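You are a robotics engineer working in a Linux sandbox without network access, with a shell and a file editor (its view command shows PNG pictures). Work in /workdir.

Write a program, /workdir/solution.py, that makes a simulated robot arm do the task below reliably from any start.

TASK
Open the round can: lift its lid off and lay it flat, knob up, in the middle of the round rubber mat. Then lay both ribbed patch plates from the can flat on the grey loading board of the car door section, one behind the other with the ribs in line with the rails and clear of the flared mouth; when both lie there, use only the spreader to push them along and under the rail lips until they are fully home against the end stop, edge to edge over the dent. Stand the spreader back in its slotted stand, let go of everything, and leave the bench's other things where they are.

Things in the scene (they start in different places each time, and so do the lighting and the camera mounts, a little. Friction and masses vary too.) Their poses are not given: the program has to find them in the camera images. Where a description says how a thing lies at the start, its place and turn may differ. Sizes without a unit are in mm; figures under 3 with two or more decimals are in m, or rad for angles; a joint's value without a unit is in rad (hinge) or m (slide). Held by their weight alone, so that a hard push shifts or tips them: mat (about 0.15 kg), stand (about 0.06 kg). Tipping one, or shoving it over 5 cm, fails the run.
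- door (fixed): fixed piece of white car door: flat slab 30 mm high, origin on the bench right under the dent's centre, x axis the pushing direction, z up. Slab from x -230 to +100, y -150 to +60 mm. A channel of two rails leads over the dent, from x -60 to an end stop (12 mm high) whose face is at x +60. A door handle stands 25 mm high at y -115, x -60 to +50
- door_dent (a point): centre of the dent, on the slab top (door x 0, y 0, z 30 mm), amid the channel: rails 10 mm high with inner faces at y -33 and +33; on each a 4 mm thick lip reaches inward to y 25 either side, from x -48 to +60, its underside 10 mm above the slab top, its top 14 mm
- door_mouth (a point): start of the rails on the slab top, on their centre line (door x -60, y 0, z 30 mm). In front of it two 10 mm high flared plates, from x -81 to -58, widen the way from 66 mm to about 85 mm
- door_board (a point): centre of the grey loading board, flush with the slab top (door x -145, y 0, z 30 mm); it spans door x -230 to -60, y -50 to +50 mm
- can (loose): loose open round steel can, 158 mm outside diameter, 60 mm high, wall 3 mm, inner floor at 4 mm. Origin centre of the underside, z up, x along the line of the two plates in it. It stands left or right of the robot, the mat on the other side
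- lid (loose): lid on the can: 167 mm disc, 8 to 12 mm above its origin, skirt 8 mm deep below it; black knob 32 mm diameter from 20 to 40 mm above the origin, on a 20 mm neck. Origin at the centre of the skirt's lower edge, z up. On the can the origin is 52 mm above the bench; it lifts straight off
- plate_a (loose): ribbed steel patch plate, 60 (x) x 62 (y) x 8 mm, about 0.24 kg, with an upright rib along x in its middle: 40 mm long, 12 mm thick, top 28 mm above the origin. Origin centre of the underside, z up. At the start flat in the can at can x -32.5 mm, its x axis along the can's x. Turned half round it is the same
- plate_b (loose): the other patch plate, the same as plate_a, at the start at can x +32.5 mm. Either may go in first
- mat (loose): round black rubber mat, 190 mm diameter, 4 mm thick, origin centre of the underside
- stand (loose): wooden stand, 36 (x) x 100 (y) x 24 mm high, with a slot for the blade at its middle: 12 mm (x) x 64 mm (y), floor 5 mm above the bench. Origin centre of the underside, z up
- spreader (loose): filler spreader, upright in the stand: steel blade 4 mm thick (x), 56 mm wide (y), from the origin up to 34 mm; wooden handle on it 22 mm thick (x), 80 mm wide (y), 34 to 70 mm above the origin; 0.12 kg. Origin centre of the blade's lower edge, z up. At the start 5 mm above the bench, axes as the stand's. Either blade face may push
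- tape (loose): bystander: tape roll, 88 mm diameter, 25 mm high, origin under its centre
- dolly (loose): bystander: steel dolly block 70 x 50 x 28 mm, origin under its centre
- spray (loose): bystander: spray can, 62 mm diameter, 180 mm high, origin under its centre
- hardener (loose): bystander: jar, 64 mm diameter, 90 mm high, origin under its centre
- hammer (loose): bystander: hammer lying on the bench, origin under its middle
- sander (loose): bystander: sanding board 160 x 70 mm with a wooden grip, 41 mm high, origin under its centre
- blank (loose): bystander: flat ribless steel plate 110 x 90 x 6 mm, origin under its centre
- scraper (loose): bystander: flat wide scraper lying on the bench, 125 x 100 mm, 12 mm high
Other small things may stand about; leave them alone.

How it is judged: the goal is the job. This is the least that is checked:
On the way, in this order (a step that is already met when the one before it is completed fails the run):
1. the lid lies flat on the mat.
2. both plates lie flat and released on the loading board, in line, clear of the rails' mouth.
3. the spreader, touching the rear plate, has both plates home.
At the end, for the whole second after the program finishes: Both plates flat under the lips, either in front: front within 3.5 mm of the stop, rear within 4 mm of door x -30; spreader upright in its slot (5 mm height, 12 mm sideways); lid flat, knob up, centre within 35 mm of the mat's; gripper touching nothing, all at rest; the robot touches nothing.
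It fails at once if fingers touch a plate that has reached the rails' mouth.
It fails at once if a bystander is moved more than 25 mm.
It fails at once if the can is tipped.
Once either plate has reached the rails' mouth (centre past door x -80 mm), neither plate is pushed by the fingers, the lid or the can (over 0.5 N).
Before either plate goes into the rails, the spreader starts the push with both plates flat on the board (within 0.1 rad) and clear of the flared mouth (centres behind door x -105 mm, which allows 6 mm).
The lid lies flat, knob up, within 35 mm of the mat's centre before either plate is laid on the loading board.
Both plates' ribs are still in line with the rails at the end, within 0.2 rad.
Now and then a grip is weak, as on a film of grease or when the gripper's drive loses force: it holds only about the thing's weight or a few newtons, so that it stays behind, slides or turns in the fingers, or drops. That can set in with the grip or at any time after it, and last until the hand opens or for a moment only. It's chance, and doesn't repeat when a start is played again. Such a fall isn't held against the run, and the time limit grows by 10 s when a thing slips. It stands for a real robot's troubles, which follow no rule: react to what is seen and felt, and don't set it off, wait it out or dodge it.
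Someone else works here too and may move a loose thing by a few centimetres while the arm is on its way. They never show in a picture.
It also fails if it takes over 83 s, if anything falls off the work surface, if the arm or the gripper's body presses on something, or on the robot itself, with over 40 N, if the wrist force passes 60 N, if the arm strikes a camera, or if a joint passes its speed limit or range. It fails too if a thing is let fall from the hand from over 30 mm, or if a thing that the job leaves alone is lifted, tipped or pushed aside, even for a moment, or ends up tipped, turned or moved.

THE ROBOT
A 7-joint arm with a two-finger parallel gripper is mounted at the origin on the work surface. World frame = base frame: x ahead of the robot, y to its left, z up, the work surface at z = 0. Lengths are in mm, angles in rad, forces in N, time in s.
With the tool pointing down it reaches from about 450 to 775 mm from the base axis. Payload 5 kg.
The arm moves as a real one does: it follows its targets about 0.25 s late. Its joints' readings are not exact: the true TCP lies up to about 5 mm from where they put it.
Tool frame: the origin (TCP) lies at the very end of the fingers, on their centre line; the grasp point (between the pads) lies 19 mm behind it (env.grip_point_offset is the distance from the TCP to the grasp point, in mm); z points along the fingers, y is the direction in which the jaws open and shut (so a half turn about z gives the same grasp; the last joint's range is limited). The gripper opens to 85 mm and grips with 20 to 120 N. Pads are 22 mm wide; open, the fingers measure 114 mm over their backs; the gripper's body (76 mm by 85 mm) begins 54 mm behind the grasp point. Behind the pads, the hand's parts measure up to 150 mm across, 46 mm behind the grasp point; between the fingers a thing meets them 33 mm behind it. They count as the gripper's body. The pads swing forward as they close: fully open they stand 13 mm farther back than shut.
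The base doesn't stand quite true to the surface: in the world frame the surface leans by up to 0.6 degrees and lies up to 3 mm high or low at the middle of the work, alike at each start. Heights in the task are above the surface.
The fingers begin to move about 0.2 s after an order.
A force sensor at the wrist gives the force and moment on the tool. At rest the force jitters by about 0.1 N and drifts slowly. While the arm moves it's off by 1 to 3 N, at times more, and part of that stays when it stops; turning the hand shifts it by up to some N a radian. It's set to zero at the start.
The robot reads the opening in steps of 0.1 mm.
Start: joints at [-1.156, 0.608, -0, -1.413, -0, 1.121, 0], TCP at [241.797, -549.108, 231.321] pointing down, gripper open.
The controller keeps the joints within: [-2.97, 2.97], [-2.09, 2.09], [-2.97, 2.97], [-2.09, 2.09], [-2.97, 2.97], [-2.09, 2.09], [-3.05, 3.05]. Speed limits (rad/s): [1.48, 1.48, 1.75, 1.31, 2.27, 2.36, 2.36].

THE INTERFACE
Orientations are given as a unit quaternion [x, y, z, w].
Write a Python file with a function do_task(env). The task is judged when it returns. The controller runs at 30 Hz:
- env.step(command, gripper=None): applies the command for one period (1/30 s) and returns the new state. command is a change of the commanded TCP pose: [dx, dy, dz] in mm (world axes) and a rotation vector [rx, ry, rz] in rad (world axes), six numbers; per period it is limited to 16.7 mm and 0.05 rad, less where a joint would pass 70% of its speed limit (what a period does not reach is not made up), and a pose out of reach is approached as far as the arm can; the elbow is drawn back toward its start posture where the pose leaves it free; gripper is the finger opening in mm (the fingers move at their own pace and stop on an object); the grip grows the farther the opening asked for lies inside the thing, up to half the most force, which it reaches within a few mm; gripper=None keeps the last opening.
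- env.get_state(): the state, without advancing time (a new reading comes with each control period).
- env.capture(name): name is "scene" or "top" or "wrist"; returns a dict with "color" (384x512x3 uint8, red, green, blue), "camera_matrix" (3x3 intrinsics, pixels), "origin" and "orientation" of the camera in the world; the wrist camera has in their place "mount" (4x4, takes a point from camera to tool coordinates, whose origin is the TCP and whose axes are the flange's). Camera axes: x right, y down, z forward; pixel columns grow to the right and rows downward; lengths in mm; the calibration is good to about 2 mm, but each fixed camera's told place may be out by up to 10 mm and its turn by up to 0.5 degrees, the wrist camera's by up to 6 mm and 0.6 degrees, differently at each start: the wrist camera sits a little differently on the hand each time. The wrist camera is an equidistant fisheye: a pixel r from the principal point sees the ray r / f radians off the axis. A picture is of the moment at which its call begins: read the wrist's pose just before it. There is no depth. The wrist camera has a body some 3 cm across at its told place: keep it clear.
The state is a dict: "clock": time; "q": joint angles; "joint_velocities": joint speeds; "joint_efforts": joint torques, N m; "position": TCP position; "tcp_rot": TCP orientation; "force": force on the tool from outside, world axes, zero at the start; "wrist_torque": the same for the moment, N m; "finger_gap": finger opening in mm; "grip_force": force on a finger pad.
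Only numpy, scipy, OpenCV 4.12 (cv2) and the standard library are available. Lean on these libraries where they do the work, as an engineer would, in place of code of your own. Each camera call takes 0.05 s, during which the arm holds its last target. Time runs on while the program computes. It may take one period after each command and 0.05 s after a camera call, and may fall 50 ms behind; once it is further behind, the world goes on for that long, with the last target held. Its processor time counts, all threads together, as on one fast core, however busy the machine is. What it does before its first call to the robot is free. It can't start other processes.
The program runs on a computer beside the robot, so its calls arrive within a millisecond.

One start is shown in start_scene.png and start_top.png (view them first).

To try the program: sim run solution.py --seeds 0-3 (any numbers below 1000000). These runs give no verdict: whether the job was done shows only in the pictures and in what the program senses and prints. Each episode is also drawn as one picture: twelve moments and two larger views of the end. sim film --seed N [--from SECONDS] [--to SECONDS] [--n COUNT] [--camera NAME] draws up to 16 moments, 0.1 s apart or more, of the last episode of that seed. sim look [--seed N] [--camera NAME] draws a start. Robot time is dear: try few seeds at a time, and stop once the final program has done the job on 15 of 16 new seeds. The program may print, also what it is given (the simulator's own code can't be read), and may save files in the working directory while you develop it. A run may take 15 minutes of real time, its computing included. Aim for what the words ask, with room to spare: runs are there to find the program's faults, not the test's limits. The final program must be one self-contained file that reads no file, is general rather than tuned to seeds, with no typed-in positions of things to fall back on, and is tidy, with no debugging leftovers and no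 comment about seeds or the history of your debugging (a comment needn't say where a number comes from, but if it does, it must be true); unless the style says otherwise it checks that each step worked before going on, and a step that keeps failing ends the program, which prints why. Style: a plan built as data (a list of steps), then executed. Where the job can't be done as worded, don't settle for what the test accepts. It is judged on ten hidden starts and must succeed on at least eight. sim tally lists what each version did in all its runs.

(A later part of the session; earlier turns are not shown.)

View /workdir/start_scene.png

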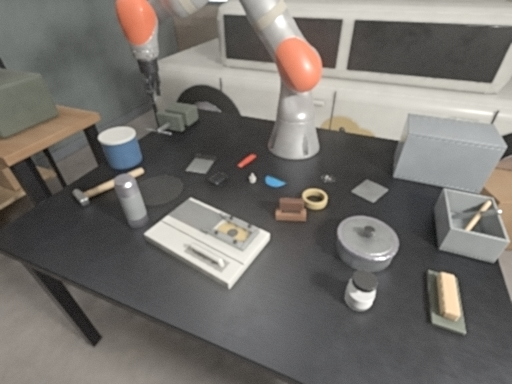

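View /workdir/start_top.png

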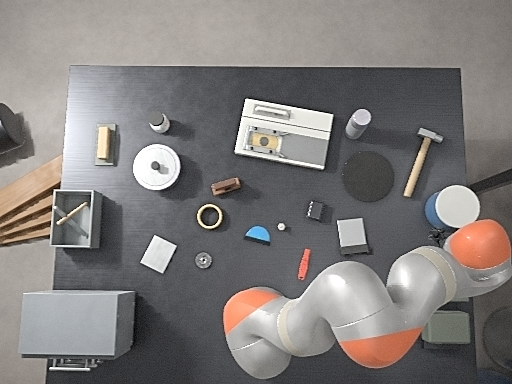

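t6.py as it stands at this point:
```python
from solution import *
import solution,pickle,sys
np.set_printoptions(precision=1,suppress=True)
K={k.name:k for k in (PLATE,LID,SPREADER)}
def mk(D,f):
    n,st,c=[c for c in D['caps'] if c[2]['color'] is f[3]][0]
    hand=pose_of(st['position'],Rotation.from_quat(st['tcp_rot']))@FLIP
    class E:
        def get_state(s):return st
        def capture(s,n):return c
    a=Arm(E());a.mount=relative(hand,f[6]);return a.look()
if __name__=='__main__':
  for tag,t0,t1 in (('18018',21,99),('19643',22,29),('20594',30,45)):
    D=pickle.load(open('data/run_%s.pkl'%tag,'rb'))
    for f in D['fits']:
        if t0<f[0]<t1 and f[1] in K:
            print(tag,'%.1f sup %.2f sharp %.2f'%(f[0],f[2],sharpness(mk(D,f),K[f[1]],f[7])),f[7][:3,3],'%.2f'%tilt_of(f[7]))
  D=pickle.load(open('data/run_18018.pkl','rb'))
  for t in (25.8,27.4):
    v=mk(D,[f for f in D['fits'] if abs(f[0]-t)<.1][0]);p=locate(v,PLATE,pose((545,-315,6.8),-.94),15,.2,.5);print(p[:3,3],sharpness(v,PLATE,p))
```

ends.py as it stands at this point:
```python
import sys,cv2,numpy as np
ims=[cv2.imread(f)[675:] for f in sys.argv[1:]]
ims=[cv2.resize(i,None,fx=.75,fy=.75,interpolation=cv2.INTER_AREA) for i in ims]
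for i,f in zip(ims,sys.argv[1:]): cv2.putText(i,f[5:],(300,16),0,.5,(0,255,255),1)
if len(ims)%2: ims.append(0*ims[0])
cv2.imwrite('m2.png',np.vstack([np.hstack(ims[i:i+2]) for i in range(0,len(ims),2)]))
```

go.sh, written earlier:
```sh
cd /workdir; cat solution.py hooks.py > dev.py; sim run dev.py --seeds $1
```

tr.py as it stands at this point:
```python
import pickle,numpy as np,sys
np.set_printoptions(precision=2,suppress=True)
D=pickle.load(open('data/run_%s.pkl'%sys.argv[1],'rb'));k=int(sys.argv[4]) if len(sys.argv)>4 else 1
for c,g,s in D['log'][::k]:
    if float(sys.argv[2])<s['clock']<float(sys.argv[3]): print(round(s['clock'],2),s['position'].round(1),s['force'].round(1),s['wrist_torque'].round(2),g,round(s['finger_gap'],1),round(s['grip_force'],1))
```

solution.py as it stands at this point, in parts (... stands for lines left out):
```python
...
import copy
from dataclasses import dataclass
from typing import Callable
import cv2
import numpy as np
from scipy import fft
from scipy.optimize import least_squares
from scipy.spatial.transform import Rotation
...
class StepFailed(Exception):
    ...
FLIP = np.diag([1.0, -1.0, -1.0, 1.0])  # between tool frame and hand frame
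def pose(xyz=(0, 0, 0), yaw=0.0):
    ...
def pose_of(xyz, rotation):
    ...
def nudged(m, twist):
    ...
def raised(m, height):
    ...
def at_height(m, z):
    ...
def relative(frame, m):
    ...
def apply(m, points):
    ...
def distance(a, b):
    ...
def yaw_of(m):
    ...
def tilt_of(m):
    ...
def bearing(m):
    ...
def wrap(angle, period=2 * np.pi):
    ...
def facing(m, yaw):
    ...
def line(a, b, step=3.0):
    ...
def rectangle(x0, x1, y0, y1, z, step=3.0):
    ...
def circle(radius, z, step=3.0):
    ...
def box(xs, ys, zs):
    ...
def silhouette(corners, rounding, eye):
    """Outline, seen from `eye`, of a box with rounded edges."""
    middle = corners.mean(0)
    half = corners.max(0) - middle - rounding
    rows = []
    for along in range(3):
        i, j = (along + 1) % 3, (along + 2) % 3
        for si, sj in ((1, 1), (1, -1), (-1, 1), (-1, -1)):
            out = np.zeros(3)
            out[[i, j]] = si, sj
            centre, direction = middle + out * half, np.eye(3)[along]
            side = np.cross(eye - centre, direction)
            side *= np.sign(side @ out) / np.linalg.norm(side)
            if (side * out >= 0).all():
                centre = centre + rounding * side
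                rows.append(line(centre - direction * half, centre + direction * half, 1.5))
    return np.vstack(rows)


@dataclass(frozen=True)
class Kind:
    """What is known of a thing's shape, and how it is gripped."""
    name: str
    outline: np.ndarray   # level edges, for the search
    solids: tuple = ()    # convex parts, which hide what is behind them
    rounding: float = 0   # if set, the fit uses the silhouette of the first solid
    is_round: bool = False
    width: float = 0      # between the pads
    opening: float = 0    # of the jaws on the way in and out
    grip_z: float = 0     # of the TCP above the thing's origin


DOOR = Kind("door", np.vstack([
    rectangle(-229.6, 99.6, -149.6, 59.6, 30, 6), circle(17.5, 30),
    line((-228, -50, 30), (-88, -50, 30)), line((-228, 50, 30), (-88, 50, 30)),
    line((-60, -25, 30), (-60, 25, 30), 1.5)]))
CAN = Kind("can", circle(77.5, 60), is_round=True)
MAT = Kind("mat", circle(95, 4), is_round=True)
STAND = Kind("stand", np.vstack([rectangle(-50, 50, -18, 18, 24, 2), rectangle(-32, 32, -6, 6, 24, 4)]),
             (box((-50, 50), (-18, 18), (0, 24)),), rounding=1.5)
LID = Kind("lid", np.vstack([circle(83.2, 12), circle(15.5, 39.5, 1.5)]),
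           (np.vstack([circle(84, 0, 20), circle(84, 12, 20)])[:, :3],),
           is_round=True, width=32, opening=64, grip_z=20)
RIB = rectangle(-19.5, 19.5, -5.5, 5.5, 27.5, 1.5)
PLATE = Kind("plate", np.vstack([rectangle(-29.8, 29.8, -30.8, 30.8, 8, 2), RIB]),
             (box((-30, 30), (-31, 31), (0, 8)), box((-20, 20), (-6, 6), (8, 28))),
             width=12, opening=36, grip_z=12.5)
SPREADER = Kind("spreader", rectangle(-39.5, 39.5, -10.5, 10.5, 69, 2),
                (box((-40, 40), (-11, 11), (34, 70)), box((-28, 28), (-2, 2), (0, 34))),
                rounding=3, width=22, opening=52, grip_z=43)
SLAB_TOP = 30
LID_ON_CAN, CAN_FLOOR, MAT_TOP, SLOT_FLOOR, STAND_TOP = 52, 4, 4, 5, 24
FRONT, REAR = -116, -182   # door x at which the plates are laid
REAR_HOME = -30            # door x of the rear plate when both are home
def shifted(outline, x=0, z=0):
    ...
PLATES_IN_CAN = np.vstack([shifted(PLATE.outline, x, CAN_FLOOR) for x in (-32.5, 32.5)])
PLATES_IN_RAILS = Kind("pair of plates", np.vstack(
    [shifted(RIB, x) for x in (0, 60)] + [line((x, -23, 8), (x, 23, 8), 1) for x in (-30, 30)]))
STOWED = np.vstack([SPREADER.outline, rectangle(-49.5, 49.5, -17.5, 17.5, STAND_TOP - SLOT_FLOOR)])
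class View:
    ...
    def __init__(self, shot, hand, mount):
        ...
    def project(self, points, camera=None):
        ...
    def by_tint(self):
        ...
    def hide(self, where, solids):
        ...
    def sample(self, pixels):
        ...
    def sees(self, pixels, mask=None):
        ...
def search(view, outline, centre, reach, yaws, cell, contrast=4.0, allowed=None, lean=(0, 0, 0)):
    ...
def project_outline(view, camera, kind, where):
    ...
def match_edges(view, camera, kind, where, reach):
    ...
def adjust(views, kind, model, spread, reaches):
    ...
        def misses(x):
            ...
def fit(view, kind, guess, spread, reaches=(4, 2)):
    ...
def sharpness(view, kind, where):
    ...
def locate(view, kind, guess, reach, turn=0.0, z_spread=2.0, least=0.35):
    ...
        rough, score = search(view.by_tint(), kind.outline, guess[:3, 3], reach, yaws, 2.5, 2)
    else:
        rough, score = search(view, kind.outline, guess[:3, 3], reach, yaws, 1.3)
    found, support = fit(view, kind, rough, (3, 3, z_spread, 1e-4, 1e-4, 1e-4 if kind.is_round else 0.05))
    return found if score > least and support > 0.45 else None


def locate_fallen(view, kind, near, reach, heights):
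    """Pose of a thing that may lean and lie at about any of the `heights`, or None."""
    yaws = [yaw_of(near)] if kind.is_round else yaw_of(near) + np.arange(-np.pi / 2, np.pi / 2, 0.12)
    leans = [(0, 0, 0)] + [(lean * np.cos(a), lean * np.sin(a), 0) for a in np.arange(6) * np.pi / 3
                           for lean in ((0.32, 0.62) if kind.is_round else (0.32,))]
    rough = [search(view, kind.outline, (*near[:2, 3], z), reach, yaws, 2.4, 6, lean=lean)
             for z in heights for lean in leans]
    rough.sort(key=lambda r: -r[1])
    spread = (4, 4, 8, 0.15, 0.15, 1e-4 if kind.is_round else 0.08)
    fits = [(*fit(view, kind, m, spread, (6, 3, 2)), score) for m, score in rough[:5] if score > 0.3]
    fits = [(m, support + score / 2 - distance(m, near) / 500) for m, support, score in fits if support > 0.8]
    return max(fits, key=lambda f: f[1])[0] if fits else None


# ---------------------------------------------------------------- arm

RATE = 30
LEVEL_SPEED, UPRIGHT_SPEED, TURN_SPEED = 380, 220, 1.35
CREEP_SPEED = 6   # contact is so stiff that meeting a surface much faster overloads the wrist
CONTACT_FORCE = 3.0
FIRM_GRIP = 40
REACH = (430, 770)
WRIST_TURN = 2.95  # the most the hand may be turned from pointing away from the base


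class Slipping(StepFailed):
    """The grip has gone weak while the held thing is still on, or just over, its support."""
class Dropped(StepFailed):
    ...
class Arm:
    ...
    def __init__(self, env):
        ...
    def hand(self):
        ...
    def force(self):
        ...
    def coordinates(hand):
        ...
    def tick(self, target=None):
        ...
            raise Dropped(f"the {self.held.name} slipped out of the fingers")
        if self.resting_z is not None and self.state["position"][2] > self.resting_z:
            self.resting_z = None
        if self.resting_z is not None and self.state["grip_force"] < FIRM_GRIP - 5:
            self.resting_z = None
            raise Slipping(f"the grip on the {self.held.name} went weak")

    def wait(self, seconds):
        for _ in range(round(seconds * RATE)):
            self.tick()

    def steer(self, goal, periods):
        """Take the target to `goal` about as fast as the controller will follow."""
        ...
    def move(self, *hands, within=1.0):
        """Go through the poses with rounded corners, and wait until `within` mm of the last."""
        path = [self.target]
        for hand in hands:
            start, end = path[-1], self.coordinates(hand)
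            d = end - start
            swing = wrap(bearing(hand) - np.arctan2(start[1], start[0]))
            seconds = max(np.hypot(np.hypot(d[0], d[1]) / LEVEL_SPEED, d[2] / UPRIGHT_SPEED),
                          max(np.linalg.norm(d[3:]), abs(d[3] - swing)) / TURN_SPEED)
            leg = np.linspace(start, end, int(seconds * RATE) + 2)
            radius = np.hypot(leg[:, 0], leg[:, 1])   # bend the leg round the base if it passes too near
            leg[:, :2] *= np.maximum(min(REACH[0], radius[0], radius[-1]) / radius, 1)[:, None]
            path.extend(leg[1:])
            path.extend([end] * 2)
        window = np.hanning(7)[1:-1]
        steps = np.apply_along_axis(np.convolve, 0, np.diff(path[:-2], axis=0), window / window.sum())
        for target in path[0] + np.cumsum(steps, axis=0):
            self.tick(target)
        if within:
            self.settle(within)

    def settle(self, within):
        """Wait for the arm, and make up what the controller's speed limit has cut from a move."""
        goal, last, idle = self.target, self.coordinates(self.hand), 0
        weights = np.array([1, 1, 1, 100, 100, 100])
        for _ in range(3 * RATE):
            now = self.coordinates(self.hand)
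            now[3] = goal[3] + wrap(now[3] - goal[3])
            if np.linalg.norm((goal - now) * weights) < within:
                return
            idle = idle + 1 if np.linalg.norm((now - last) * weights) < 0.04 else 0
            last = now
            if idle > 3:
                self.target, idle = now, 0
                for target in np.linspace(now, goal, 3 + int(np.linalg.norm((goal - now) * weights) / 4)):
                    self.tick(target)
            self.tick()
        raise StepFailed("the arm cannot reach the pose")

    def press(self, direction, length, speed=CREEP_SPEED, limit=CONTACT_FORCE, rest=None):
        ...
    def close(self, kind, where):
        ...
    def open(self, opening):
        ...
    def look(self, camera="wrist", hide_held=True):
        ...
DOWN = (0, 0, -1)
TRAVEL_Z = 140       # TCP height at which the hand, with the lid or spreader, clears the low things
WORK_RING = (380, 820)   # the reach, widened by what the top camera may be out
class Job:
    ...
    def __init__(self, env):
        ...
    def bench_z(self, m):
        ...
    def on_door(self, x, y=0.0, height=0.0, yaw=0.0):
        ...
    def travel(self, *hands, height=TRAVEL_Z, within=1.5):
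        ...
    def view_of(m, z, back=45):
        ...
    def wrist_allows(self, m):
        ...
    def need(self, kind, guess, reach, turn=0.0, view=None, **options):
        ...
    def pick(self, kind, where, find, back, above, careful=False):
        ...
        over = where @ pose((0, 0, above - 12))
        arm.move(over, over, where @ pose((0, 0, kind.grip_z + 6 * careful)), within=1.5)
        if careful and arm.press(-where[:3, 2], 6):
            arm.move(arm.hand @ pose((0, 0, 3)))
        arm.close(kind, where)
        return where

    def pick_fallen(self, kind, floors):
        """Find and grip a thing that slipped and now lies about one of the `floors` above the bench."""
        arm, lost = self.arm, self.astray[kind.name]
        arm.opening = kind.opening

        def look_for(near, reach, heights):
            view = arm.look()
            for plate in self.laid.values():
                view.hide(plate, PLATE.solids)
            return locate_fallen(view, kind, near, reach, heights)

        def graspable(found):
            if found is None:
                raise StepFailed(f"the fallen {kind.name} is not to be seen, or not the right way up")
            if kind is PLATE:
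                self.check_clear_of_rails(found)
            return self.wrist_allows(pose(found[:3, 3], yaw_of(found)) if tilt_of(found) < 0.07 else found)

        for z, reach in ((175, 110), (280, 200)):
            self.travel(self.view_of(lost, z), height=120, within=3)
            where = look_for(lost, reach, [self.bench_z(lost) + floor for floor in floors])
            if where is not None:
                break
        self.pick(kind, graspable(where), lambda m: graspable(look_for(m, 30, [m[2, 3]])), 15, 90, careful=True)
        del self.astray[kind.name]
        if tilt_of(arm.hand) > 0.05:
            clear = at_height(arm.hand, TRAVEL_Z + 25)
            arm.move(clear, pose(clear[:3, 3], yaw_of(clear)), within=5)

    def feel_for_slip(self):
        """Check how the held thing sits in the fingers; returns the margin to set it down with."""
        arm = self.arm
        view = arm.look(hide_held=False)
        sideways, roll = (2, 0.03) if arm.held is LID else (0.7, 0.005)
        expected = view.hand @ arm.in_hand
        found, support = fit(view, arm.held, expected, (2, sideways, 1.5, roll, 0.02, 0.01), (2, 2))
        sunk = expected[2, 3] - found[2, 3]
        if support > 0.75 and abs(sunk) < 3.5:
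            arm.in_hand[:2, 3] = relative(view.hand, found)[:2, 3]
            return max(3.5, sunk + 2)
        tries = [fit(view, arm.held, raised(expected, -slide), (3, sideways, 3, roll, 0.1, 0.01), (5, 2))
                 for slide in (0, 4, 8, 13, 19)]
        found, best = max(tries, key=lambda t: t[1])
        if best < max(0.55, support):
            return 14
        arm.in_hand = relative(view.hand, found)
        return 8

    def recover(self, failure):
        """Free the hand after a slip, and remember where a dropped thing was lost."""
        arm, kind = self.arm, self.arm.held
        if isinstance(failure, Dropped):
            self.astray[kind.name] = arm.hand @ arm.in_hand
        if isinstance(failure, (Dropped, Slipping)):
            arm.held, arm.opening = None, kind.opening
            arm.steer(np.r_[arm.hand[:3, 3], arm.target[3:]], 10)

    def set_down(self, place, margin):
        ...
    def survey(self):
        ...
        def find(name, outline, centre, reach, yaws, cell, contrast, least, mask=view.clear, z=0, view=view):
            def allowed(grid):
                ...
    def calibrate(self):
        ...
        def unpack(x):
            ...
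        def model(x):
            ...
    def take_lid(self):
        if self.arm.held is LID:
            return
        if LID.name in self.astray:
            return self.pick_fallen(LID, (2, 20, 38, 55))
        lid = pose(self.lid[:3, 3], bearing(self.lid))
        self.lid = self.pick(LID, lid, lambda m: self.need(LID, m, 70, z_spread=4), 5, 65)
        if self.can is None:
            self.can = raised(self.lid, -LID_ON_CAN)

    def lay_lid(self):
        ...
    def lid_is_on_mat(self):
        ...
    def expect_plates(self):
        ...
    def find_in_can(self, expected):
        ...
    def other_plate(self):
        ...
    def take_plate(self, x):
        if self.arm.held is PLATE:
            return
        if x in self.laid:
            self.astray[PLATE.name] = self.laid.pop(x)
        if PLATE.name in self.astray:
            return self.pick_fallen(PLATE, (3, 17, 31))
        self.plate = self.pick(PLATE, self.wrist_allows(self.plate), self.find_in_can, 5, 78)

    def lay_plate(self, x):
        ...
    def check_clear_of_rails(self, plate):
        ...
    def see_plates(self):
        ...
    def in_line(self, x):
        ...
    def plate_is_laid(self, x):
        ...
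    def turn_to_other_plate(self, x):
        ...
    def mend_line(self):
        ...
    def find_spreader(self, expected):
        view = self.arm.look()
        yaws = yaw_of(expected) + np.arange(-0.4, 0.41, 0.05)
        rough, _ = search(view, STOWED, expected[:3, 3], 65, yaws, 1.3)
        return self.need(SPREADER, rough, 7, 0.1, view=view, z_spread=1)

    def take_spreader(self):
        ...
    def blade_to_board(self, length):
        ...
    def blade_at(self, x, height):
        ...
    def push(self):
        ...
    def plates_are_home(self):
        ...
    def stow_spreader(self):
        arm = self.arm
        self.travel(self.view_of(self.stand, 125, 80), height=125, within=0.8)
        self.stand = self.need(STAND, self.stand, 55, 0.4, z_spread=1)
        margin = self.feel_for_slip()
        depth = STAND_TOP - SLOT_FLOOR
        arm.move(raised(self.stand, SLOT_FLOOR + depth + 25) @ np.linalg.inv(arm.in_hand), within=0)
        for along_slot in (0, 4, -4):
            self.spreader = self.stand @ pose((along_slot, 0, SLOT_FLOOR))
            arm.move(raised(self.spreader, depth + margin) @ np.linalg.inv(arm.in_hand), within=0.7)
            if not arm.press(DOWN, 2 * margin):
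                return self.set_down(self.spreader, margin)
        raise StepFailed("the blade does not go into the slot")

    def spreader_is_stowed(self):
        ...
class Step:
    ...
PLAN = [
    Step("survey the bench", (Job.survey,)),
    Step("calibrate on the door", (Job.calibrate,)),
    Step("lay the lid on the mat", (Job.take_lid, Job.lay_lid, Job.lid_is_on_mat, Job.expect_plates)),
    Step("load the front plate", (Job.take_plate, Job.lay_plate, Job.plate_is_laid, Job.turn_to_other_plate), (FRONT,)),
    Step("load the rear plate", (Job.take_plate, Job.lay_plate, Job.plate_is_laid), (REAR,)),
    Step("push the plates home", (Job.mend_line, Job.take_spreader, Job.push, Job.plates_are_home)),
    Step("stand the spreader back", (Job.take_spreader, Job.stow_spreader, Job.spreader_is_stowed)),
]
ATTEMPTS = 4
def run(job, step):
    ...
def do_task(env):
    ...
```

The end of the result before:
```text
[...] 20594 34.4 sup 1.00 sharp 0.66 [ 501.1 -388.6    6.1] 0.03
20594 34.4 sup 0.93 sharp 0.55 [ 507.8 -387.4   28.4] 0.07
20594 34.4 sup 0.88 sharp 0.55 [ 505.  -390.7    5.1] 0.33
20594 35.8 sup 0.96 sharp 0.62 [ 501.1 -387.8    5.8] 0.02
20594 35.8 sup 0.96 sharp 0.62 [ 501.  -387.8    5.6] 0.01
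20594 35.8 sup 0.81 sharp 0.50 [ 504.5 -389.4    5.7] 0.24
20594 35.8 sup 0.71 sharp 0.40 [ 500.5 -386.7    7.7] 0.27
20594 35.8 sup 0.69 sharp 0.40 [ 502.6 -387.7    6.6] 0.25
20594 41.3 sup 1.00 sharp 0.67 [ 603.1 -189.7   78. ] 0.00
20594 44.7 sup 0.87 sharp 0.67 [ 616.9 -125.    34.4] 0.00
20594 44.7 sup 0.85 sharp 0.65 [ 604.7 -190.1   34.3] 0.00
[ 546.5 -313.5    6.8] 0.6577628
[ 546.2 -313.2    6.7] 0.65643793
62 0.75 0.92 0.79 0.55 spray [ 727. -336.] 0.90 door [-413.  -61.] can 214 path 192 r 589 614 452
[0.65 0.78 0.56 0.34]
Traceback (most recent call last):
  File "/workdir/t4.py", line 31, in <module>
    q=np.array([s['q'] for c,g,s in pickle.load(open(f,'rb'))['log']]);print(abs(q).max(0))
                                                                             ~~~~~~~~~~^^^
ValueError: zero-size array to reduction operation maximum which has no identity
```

```bash
cd /workdir; python3 - <<'E'
s=open('solution.py').read()
def rep(a,b,n=1):
    global s
    assert s.count(a)==n,(a,s.count(a))
    s=s.replace(a,b)
def between(a,b,new):
    global s
    i=s.index(a);j=s.index(b,i);s=s[:i]+new+s[j:]
between("def locate_fallen","# ---------------------------------------------------------------- arm",'''def locate_fallen(view, kind, near, reach, floors):
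    """Pose of a thing that lies on one of the `floors` (heights) or leans between them, or None."""
    yaws = yaw_of(near) + (np.zeros(1) if kind.is_round else np.arange(-np.pi / 2, np.pi / 2, 0.1))
    turn = 1e-4 if kind.is_round else 0.08
    fits = []
    for z in floors:
        rough, _ = search(view, kind.outline, (*near[:2, 3], z), reach, yaws, 1.8, 12)
        fits.append((*fit(view, kind, rough, (3, 3, 1.5, 1e-4, 1e-4, turn)), 0.03))
    leans = [(lean * np.cos(a), lean * np.sin(a), 0) for a in np.arange(6) * np.pi / 3
             for lean in ((0.15, 0.35, 0.62) if kind.is_round else (0.3,))]
    leaning = [search(view, kind.outline, (*near[:2, 3], z), reach, yaws, 2.4, 14, lean=lean)
               for z in np.arange(min(floors) + 9, max(floors) + 14, 14) for lean in leans]
    for rough, _ in sorted(leaning, key=lambda r: -r[1])[:6]:
        fits.append((*fit(view, kind, rough, (4, 4, 8, 0.15, 0.15, turn), (6, 3, 2)), 0))
    merits = [(sharpness(view, kind, m) + level_bonus, m) for m, support, level_bonus in fits if support > 0.75]
    merit, best = max(merits, key=lambda pair: pair[0], default=(0, None))
    return best if merit > 0.5 else None


''')
rep("    grip_z: float = 0     # of the TCP above the thing's origin\n","    grip_z: float = 0     # of the TCP above the thing's origin\n    top: float = 0        # of the gripped part\n")
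rep("grip_z=20)","grip_z=20, top=40)");rep("grip_z=12.5)","grip_z=12.5, top=28)");rep("grip_z=43)","grip_z=43, top=70)")
between("        sunk = expected","    def recover",'''        sunk = expected[2, 3] - found[2, 3]
        tries = [fit(view, arm.held, raised(expected, -slide), (3, sideways, 3, roll, 0.1, 0.01), (5, 2))
                 for slide in (0, 5, 10, 16)]
        best, best_support = max(tries, key=lambda t: sharpness(view, arm.held, t[0]))
        as_good = sharpness(view, arm.held, found) > sharpness(view, arm.held, best) - 0.06
        if support > 0.7 and as_good and abs(sunk) < 4:
            arm.in_hand[:2, 3] = relative(view.hand, found)[:2, 3]
            return max(3.5, sunk + 2)
        if best_support > 0.6:
            arm.in_hand = relative(view.hand, best)
        return max(8, arm.held.top + arm.in_hand[2, 3])   # it may hang by the very fingertips

''')
rep('''        def look_for(near, reach, heights):
            view = arm.look()
            for plate in self.laid.values():
                view.hide(plate, PLATE.solids)
            return locate_fallen(view, kind, near, reach, heights)
''','''        def look_for(near, reach):
            view = arm.look()
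            for plate in others:
                view.hide(plate, PLATE.solids)
            return locate_fallen(view, kind, near, reach, [self.bench_z(near) + floor for floor in floors])
''')
rep('''def pick_fallen(self, kind, floors):
        """Find and grip a thing that slipped and now lies about one of the `floors` above the bench."""''','''def pick_fallen(self, kind, floors, others=()):
        """Find and grip a thing that has fallen, with no regard to the `others`, which are plates."""''')
rep("return self.wrist_allows(pose(found[:3, 3], yaw_of(found)) if tilt_of(found) < 0.07 else found)","return self.wrist_allows(found)")
rep("look_for(lost, reach, [self.bench_z(lost) + floor for floor in floors])","look_for(lost, reach)")
rep("look_for(m, 30, [m[2, 3]])","look_for(m, 25)")
rep("self.pick_fallen(LID, (2, 20, 38, 55))","self.pick_fallen(LID, (0, MAT_TOP, SLAB_TOP, LID_ON_CAN))")
rep('''            return self.pick_fallen(PLATE, (3, 17, 31))''','''            others = list(self.laid.values()) or [self.other_plate()]
            return self.pick_fallen(PLATE, (0, CAN_FLOOR, SLAB_TOP), others)''')
rep('''    def wait(self, seconds):''','''    def glide(self, target=None):
        """One control period of a move that should meet nothing."""
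        self.tick(target)
        force, size = self.force, np.linalg.norm(self.force)
        if size > BUMP_FORCE:
            self.steer(np.r_[self.hand[:3, 3] + 8 * force / size, self.target[3:]], 12)
            raise StepFailed("the hand bumped into something")

    def wait(self, seconds):''')
rep('''np.cumsum(steps, axis=0):
            self.tick(target)''','''np.cumsum(steps, axis=0):
            self.glide(target)''')
rep('''                    self.tick(target)
            self.tick()
''','''                    self.glide(target)
            self.glide()
''')
rep("CONTACT_FORCE = 3.0\n","CONTACT_FORCE, BUMP_FORCE = 3.0, 24.0\n")
rep('''z_spread=1)
        margin = self.feel_for_slip()
''','''z_spread=1)
        margin = min(self.feel_for_slip(), 8)
''')
open('solution.py','w').write(s)
E
cat > t7.py <<'E'
from t6 import *
import time
for tag,t,near,fl in (('18018',25.8,(545,-300,0),(2.8,6.8,33)),('18018',27.4,(545,-300,0),(2.8,6.8,33)),('19643',26.6,(650,-180,0),(3,7,33)),('19643',28.5,(650,-180,0),(3,7,33)),('20594',34.4,(500,-380,0),(2,6,32))):
    D=pickle.load(open('data/run_%s.pkl'%tag,'rb'))
    v=mk(D,[f for f in D['fits'] if abs(f[0]-t)<.1][0]);t0=time.process_time();p=locate_fallen(v,PLATE,pose(near),110,fl);print(None if p is None else (p[:3,3],tilt_of(p)),time.process_time()-t0)
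E
python3 t7.py; rm data/run_*; sh go.sh 62 "(1,1.7,35,.12),(5,6.5,21.7,99)"; sh go.sh 13 "(2,2.2,15,.12),(5,5.5,21.7,99)"
```

```text
(array([ 546.3, -314.3,    4.3]), np.float64(3.90000710734799e-07)) 0.561691581
(array([ 546.1, -312.9,    5. ]), np.float64(2.0914776396182516e-07)) 0.5496290439999998
None 0.5352715970000004
None 0.5679928649999999
(array([ 500.5, -388.3,    3.5]), np.float64(4.823927300047518e-07)) 0.5765880229999998
seed 62: ran (75.32 s, 1.53 s of it while the program computed)
  peaks (forces smoothed over 0.04 s; joint_speed as a share of its limit): {'wrist_N': 16.57, 'joint_speed': 0.7}; upsets: ['mat was moved 25 mm at 21.6 s']
  printed:
    lay the lid on the mat: the lid slipped out of the fingers
    job done
    tag 18906 t=73.9
seed 62 drawn, picture: /workdir/pics/film_19_62.png
1 run
seed 13: ran (78.03 s, 0.86 s of it while the program computed)
  peaks (forces smoothed over 0.04 s; joint_speed as a share of its limit): {'wrist_N': 21.72, 'joint_speed': 0.68}; upsets: ['mat was moved 32 mm at 1.7 s']
  printed:
    load the front plate: the plate slipped out of the fingers
    push the plates home: the grip on the spreader went weak
    job done
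    tag 19685 t=76.6
seed 13 drawn, picture: /workdir/pics/film_20_13.png
1 run
```

```bash
cd /workdir; grep -v search data/run_18906.txt | cut -c1-150 | grep -v "fit spreader\|fit plate" ; grep -v search data/run_19685.txt | cut -c1-150 | grep -v "fit spreader" | sed -n '18,200p' | awk '!/fit plate/ || ($1>25 && $1<33)'; python3 ends.py pics/film_19_62.png pics/film_20_13.png
```

View /workdir/pics/film_19_62.png

```text
  0.0 survey ()
  0.0 calibrate ()
  5.9    fit door [698.5  54.7   7.8] [-0.  -0.3 84.9] sup 0.94 [-4.51  2.13  7.81 -0.   -0.01  0.    3.14  0.01 -0.    0.   -0.01]
  8.6    press -> True [ 681.7 -134.7   35.6] [-0.  -0.  -5.1] F [ 0.5 -0.5  0.3] gap 0.0 grip 0 [16]
  8.6 take_lid ()
 10.3    fit lid [ 530.6 -300.6   54.6] [  0.    0.  -29.5] sup 0.97 inhand [  2.8  -1.9 -68.6] [ 0.  -0.  -0.2]
 11.9    close -> None [ 530.7 -300.7   74.9] [  0.   -0.  -29.5] F [-1.2  0.6  9.1] gap 30.0 grip 59 []
 11.9 lay_lid ()
 13.5 !! the lid slipped out of the fingers
 13.8 take_lid ()
 14.5    fit lid [505.1  11.7   9.3] [ 0.   0.  33.1] sup 0.65 inhand [  32.8  -25.3 -164.4] [ 0.  -0.  -0.7]
 14.5    fit lid [503.4  12.7  15.3] [ 0.   0.  33.1] sup 0.75 inhand [  31.9  -23.6 -158.4] [ 0.  -0.  -0.7]
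 14.5    fit lid [509.5   9.3  35.1] [ 0.  -0.  33.1] sup 0.54 inhand [  35.1  -29.8 -138.6] [ 0.  -0.  -0.7]
 14.5    fit lid [519.2   9.2  57.9] [-0.  -0.  33.1] sup 0.28 inhand [  43.1  -35.3 -115.7] [ 0.  -0.  -0.7]
 14.5    fit lid [504.4  11.8  17. ] [ 7.8  0.6 32.9] sup 1.00 inhand [  32.2  -24.9 -156.6] [ 7.8  0.6 -0.9]
 14.5    fit lid [504.2  13.3  14.1] [ 1.3  6.7 33.1] sup 0.84 inhand [  33.   -23.5 -159.6] [ 1.3  6.7 -0.7]
 14.5    fit lid [506.2  14.9  15. ] [-0.9 18.2 33.3] sup 0.76 inhand [  35.5  -23.4 -158.7] [-0.8 18.2 -0.5]
 14.5    fit lid [504.4  11.8  17.1] [ 7.8  0.5 33.5] sup 1.00 inhand [  32.3  -24.9 -156.5] [ 7.8  0.5 -0.3]
 14.5    fit lid [504.4  11.8  17.1] [ 7.8  0.6 32.9] sup 1.00 inhand [  32.2  -24.9 -156.6] [ 7.8  0.6 -0.9]
 14.5    fit lid [503.6  13.   15.1] [ 1.3  2.6 32.9] sup 0.81 inhand [  32.3  -23.5 -158.6] [ 1.3  2.6 -0.9]
 16.3    fit lid [505.6  11.3   3.8] [-0.  -0.  32.9] sup 0.53 inhand [  16.4   -1.8 -105.3] [-0. -0. -0.]
 16.3    fit lid [504.6  12.8  10.8] [ 0.  -0.  32.9] sup 0.58 inhand [ 16.4   0.  -98.3] [-0. -0. -0.]
 16.3    fit lid [514.5  12.3  35.8] [ 0.   0.  32.9] sup 0.49 inhand [ 24.3  -5.8 -73.3] [-0. -0. -0.]
 16.3    fit lid [527.3   6.1  57.8] [ 0.   0.  32.9] sup 0.26 inhand [ 31.7 -18.  -51.4] [-0. -0. -0.]
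 16.3    fit lid [504.3  12.   16.5] [ 7.9  0.8 32.8] sup 0.98 inhand [ 15.6  -0.4 -92.7] [ 7.9  0.8 -0.2]
 16.3    fit lid [504.3  12.   16.5] [ 7.9  0.7 33.3] sup 0.99 inhand [ 15.6  -0.4 -92.7] [7.9 0.7 0.4]
 16.3    fit lid [503.9  13.4  15.6] [ 3.6  5.9 32.9] sup 0.69 inhand [ 16.1   0.8 -93.5] [ 3.5  5.9 -0.1]
 16.3    fit lid [506.6  15.6  14.9] [ 2.3 20.7 33.1] sup 0.66 inhand [ 19.5   1.3 -94.3] [ 2.3 20.7  0.2]
 16.3    fit lid [511.   18.1  15. ] [ 2.9 31.6 33.4] sup 0.73 inhand [ 24.6   1.  -94.1] [ 2.9 31.6  0.5]
 16.3    fit lid [512.9  22.8   9.6] [-0.2 36.8 33.6] sup 0.56 inhand [ 28.7   3.8 -99.5] [-0.2 36.8  0.7]
 19.2    press -> False [505.6   9.9  36.7] [ 7.8  0.7 33.3] F [ 0.7 -0.4  0.2] gap 64.0 grip 0 [6]
 19.7    close -> None [505.7   9.9  36.7] [ 7.8  0.7 33.3] F [-0.5 -0.6  7.4] gap 30.0 grip 59 []
 20.8 lay_lid ()
 22.3    fit mat [452.6 359.9   4. ] [-0.   0.  82.7] sup 0.95 inhand [  54.    26.1 -136.2] [0.1 0.  0.2]
 22.3    fit lid [471.  303.5 119.2] [ 0.4 -0.3 82.6] sup 0.98 inhand [  0.    0.1 -21.1] [ 0.6 -0.3  0. ]
 22.3    fit lid [471.  303.5 119. ] [ 0.5 -0.5 82.6] sup 0.98 inhand [  0.1   0.1 -21.2] [ 0.6 -0.5  0. ]
 22.3    fit lid [470.9 303.5 119. ] [ 0.5  0.1 82.6] sup 0.96 inhand [  0.    0.2 -21.2] [0.6 0.1 0. ]
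 22.3    fit lid [470.2 303.2 121.7] [-0.   6.8 82.6] sup 0.76 inhand [ -0.4   0.9 -18.6] [0.1 6.8 0. ]
 22.3    fit lid [471.  304.8 101.1] [ 0.4 -3.4 82.6] sup 0.39 inhand [  1.4   0.4 -39.1] [ 0.5 -3.4 -0. ]
 22.3    feel_for_slip -> 3.5 [471.  303.4 140.2] [-0.1 -0.  82.6] F [ 0.9 -0.1 -1.4] gap 29.9 grip 59 []
 24.7    press -> True [452.3 359.8  32.3] [-0.3 -0.  82.7] F [ 0.9 -0.1 -1.2] gap 29.9 grip 59 [11.5]
 25.1 lid_is_on_mat ()
 26.0    fit lid [452.9 359.7  10.4] [-0.  -0.  82.7] sup 0.95 inhand [  17.3   -0.1 -106.6] [0.2 0.  0. ]
 26.0    fit mat [452.4 359.8   4.2] [-0.   0.  82.7] sup 0.86 inhand [  17.3    0.5 -112.8] [0.2 0.  0. ]
 26.0 expect_plates ()
 26.0 take_plate (-116,)
 29.9    fit can [ 530.2 -300.3    2.6] [   0.     0.  -147.9] sup 0.76 inhand [ 37.2   0.1 -84.7] [ 0.2  0.  -0.1]
 31.6    close -> None [ 558.  -281.3   19.7] [  -0.1   -0.  -147.4] F [-0.6  0.6  7.6] gap 10.4 grip 61 []
 31.6 lay_plate (-116,)
 33.6    feel_for_slip -> 3.5 [687.6 -61.4  91.8] [ -0.2  -0.  -95.1] F [ 0.   0.2 -2.8] gap 10.4 grip 60 []
 35.6    press -> True [687.5 -60.7  48.9] [ -0.3  -0.  -95.1] F [ 0.   0.2 -2.8] gap 10.4 grip 60 [9.5]
 36.0 plate_is_laid (-116,)
 36.9 turn_to_other_plate (-116,)
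 36.9 take_plate (-182,)
 39.8    fit can [ 531.  -299.3    2.6] [  -0.    -0.  -147.9] sup 0.89 inhand [ 40.3   0.3 -85. ] [ -0.1  -0.  177.8]
 41.4    close -> None [ 503.2 -318.6   19.5] [-0.2 -0.  32.6] F [ 0.2 -0.1  6.8] gap 10.4 grip 61 []
 41.4 lay_plate (-182,)
 43.4    feel_for_slip -> 3.5 [ 681.7 -127.    91.4] [-0.1 -0.  84.9] F [ 1.2 -0.2 -2.2] gap 10.4 grip 60 []
 45.5    press -> True [ 682.4 -126.4   48.6] [-0.3 -0.  84.9] F [ 1.  -0.1 -2. ] gap 10.4 grip 60 [9.5]
 45.8 plate_is_laid (-182,)
 46.7 mend_line ()
 46.7 take_spreader ()
 51.2    close -> None [425.  114.1  53.3] [ -0.1  -0.  104. ] F [ 2.1 -0.  12.2] gap 21.4 grip 57 []
 51.2 push ()
 53.6    feel_for_slip -> 23.468866160475905 [ 678.1 -164.2  120.4] [-0.   0.  -4.7] F [ 0.2 -0.5 -1. ] gap 21.3 grip 57 []
 59.2    press -> True [ 679.5 -163.5   80.3] [ 0.  -2.8 -4.8] F [ 0.2 -0.7 -0.6] gap 21.9 grip 41 [np.float64(31.468866160475905)]
 63.5    press -> False [693.1 -10.7  84.1] [ 0.  -2.8 -4.8] F [ 0.3 -1.6 -0.9] gap 21.9 grip 41 [155, 42, 10]
 64.8    press -> True [693.9  -2.5  84.2] [-0.  -2.8 -4.8] F [ 0.8 -5.8 -0.7] gap 21.9 grip 44 [9, 10, 10]
 65.0 plates_are_home ()
 65.9    fit pair of plates [695.4  25.7  36.3] [-0.  0. 85.] sup 0.80 inhand [ 55.9  -6.9 -89.6] [ 0.2  0.  89.9]
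 65.9 take_spreader ()
 65.9 stow_spreader ()
 68.0    fit stand [432.5 111.4   5.4] [  0.    0.  103.6] sup 1.00 inhand [  75.4   -6.3 -119.5] [-0.   0.  -0.2]
 68.0    feel_for_slip -> 3.5 [444.1  36.6 125. ] [  0.   -0.  103.9] F [ 0.9 -0.  -1.1] gap 21.9 grip 40 []
 70.6    press -> False [431.3 110.4  71.1] [  0.   -2.8 103.8] F [ 0.9  0.  -1.1] gap 21.9 grip 40 [7.0]
 72.5    press -> True [431.3 110.4  54.6] [  0.   -2.8 103.8] F [ 0.9 -0.  -0.8] gap 21.9 grip 40 [9.5]
 72.9 spreader_is_stowed ()
 73.9 end
 19.8    fit lid [ 601.9 -336.5    7.7] [  0.    0.  -72.5] sup 0.99 inhand [  18.4   -0.4 -109.9] [-0.  0. -0.]
 19.8    fit mat [ 601.7 -336.6    2.6] [ -0.   -0.  -72.5] sup 0.91 inhand [  18.4   -0.7 -114.9] [-0.  0. -0.]
 19.8 expect_plates ()
 19.8 take_plate (-116,)
 22.6    fit can [501.8 372.6   6.8] [ -0.    0.  -51.7] sup 0.92 inhand [ 37.2  -0.8 -84.6] [ 0. -0.  0.]
 24.2    close -> None [481.5 399.3  23.4] [  0.   -0.  -49.8] F [-1.  -1.1  6.7] gap 10.4 grip 62 []
 24.2 lay_plate (-116,)
 26.3 !! the plate slipped out of the fingers
 26.6 take_plate (-116,)
 27.4    fit plate [555.7 208.9   6.9] [ 0.   0.  16.1] sup 0.98 inhand [  52.6    3.5 -166.3] [  0.    0.  -16.8]
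 27.4    fit plate [555.9 208.9   8.7] [ 0.  -0.  16.1] sup 0.97 inhand [  52.8    3.4 -164.5] [  0.    0.  -16.7]
 27.4    fit plate [557.  206.9  26.1] [-0.  -0.  16.6] sup 0.82 inhand [  52.6    1.1 -147.1] [  0.    0.  -16.2]
 27.4    fit plate [555.5 209.    7.2] [ 0.6  2.1 16.1] sup 0.97 inhand [  52.5    3.6 -166. ] [  0.6   2.1 -16.8]
 27.4    fit plate [556.7 210.2  23.9] [24.2 -3.9 15.4] sup 0.79 inhand [  54.2    4.  -149.3] [ 24.2  -3.9 -17.5]
 27.4    fit plate [556.1 209.1   8.3] [ 0.5 -2.2 16. ] sup 0.97 inhand [  53.     3.4 -164.9] [  0.6  -2.2 -16.9]
 27.4    fit plate [556.1 209.    8.6] [ 0.3 -2.6 16. ] sup 0.97 inhand [  53.     3.3 -164.6] [  0.3  -2.6 -16.9]
 27.4    fit plate [555.6 209.    7.2] [ 0.8  0.9 16.1] sup 0.97 inhand [  52.6    3.6 -166. ] [  0.8   0.9 -16.8]
 27.4    fit plate [556.7 208.   14.1] [-12.4  -1.7  16.7] sup 0.79 inhand [  53.     2.2 -159.1] [-12.3  -1.7 -16.1]
 28.8    fit plate [555.1 209.4   6.4] [ 0.  -0.  15.9] sup 0.85 inhand [ 15.6   0.9 -92.5] [-0.  -0.  -0.6]
 28.8    fit plate [555.3 209.4   7.2] [-0.  -0.  15.9] sup 0.83 inhand [ 15.8   0.9 -91.7] [-0.  -0.  -0.6]
 28.8    fit plate [564.4 210.   29.6] [-0.  -0.  15.9] sup 0.57 inhand [ 24.6  -1.1 -69.3] [-0.  -0.  -0.6]
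 28.8    fit plate [556.9 210.4  19.1] [24.3  2.7 15.8] sup 0.78 inhand [ 17.6   1.4 -79.8] [24.3  2.7 -0.7]
 28.8    fit plate [564.3 209.4  28.5] [19.4 -4.4 14.5] sup 0.77 inhand [ 24.4  -1.7 -70.4] [19.4 -4.5 -2. ]
 28.8    fit plate [555.9 209.5  13.6] [-18.8   2.2  17.6] sup 0.60 inhand [ 16.4   0.8 -85.3] [-18.8   2.2   1.1]
 28.8    fit plate [555.1 209.4   6.2] [ 0.3 -0.2 15.9] sup 0.91 inhand [ 15.6   1.  -92.7] [ 0.3 -0.2 -0.6]
 28.8    fit plate [557.3 209.1  12.6] [-7.9 -4.  16.9] sup 0.79 inhand [ 17.6   0.  -86.3] [-7.9 -4.   0.4]
 28.8    fit plate [560.6 207.6  20.7] [-4.8 -8.2 16.2] sup 0.79 inhand [ 20.3  -2.4 -78.2] [-4.8 -8.2 -0.3]
 31.4    press -> False [555.1 209.4  19.2] [ 0.   0.  15.9] F [ 0.5 -0.5 -0.1] gap 36.1 grip 0 [6]
 31.9    close -> None [555.3 209.4  19.1] [-0.  -0.  15.9] F [-0.1 -0.9  6.4] gap 10.4 grip 61 []
 31.9 lay_plate (-116,)
 35.6    feel_for_slip -> 3.5 [688.5  39.8  91.3] [-0.  -0.  84.3] F [ 0.9 -0.2 -2.8] gap 10.4 grip 60 []
 37.5    press -> True [690.6  39.7  50. ] [-0.  -0.  84.3] F [ 0.9 -0.2 -2.9] gap 10.4 grip 60 [9.5]
 37.8 plate_is_laid (-116,)
 38.7 turn_to_other_plate (-116,)
 38.7 take_plate (-182,)
 40.5    fit can [501.8 373.4   6.8] [  0.   -0.  -51.7] sup 0.88 inhand [ 39.5  -0.4 -84.7] [  -0.    -0.  -179.1]
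 42.1    close -> None [524.4 348.6  23. ] [ -0.   -0.  130.2] F [ 0.2 -0.6  6.3] gap 10.4 grip 62 []
 42.1 lay_plate (-182,)
 45.2    feel_for_slip -> 3.5 [682.2 -25.3  91. ] [-0.  -0.  84.3] F [ 1.1 -0.5 -2.9] gap 10.4 grip 60 []
 47.3    press -> True [683.9 -26.8  48.2] [-0.  -0.  84.3] F [ 0.8 -0.3 -2.8] gap 10.4 grip 60 [9.5]
 47.7 plate_is_laid (-182,)
 48.5 mend_line ()
 48.5 take_spreader ()
 52.6    close -> None [484.4 135.3  51.2] [ -0.   0. 122.] F [-0.2 -0.2  7.9] gap 21.1 grip 58 []
 52.6 push ()
 52.8 !! the grip on the spreader went weak
 53.1 mend_line ()
 53.1 take_spreader ()
 55.7    close -> None [483.4 134.5  50.2] [ -0.    0.  121.8] F [ 0.2 -0.4  7.6] gap 21.2 grip 58 []
 55.7 push ()
 58.3    feel_for_slip -> 3.5 [678.5 -63.8 121.1] [-0.   0.  -5.2] F [ 0.5 -0.7 -0.8] gap 21.2 grip 59 []
 60.9    press -> True [679.4 -64.4  76.4] [-0.   0.  -5.7] F [ 0.3 -0.4 -0.8] gap 21.2 grip 59 [11.5]
 65.2    press -> False [694.5  88.1  80.1] [-0.   0.  -5.7] F [ 0.2 -1.3 -0.7] gap 21.2 grip 59 [155, 42, 10]
 66.3    press -> True [695.1  93.9  80.1] [-0.   0.  -5.7] F [ 0.2 -0.7 -1.2] gap 21.1 grip 59 [9, 10, 10]
 66.4 plates_are_home ()
 67.6    fit pair of plates [698.1 125.8  36.6] [-0.   0.  84.3] sup 0.92 inhand [ 56.8  -6.6 -89.6] [-0.  -0.  89.9]
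 67.6 take_spreader ()
 67.6 stow_spreader ()
 70.7    fit stand [486.  136.    5.7] [  0.   0. 122.] sup 1.00 inhand [  80.6   -2.9 -119.2] [-0.   0.   0.2]
 70.7    feel_for_slip -> 3.5 [525.9  66.1 124.9] [  0.    0.  121.8] F [ 0.9  0.  -0.8] gap 21.1 grip 59 []
 73.3    press -> False [486.1 135.9  67. ] [ -0.   0. 122.] F [ 0.8  0.  -1. ] gap 21.1 grip 59 [7.0]
 75.2    press -> True [486.2 135.9  50.7] [ -0.   0. 122.] F [ 1.1 -0.2 -0.7] gap 21.1 grip 59 [9.5]
 75.6 spreader_is_stowed ()
 76.6 end
```

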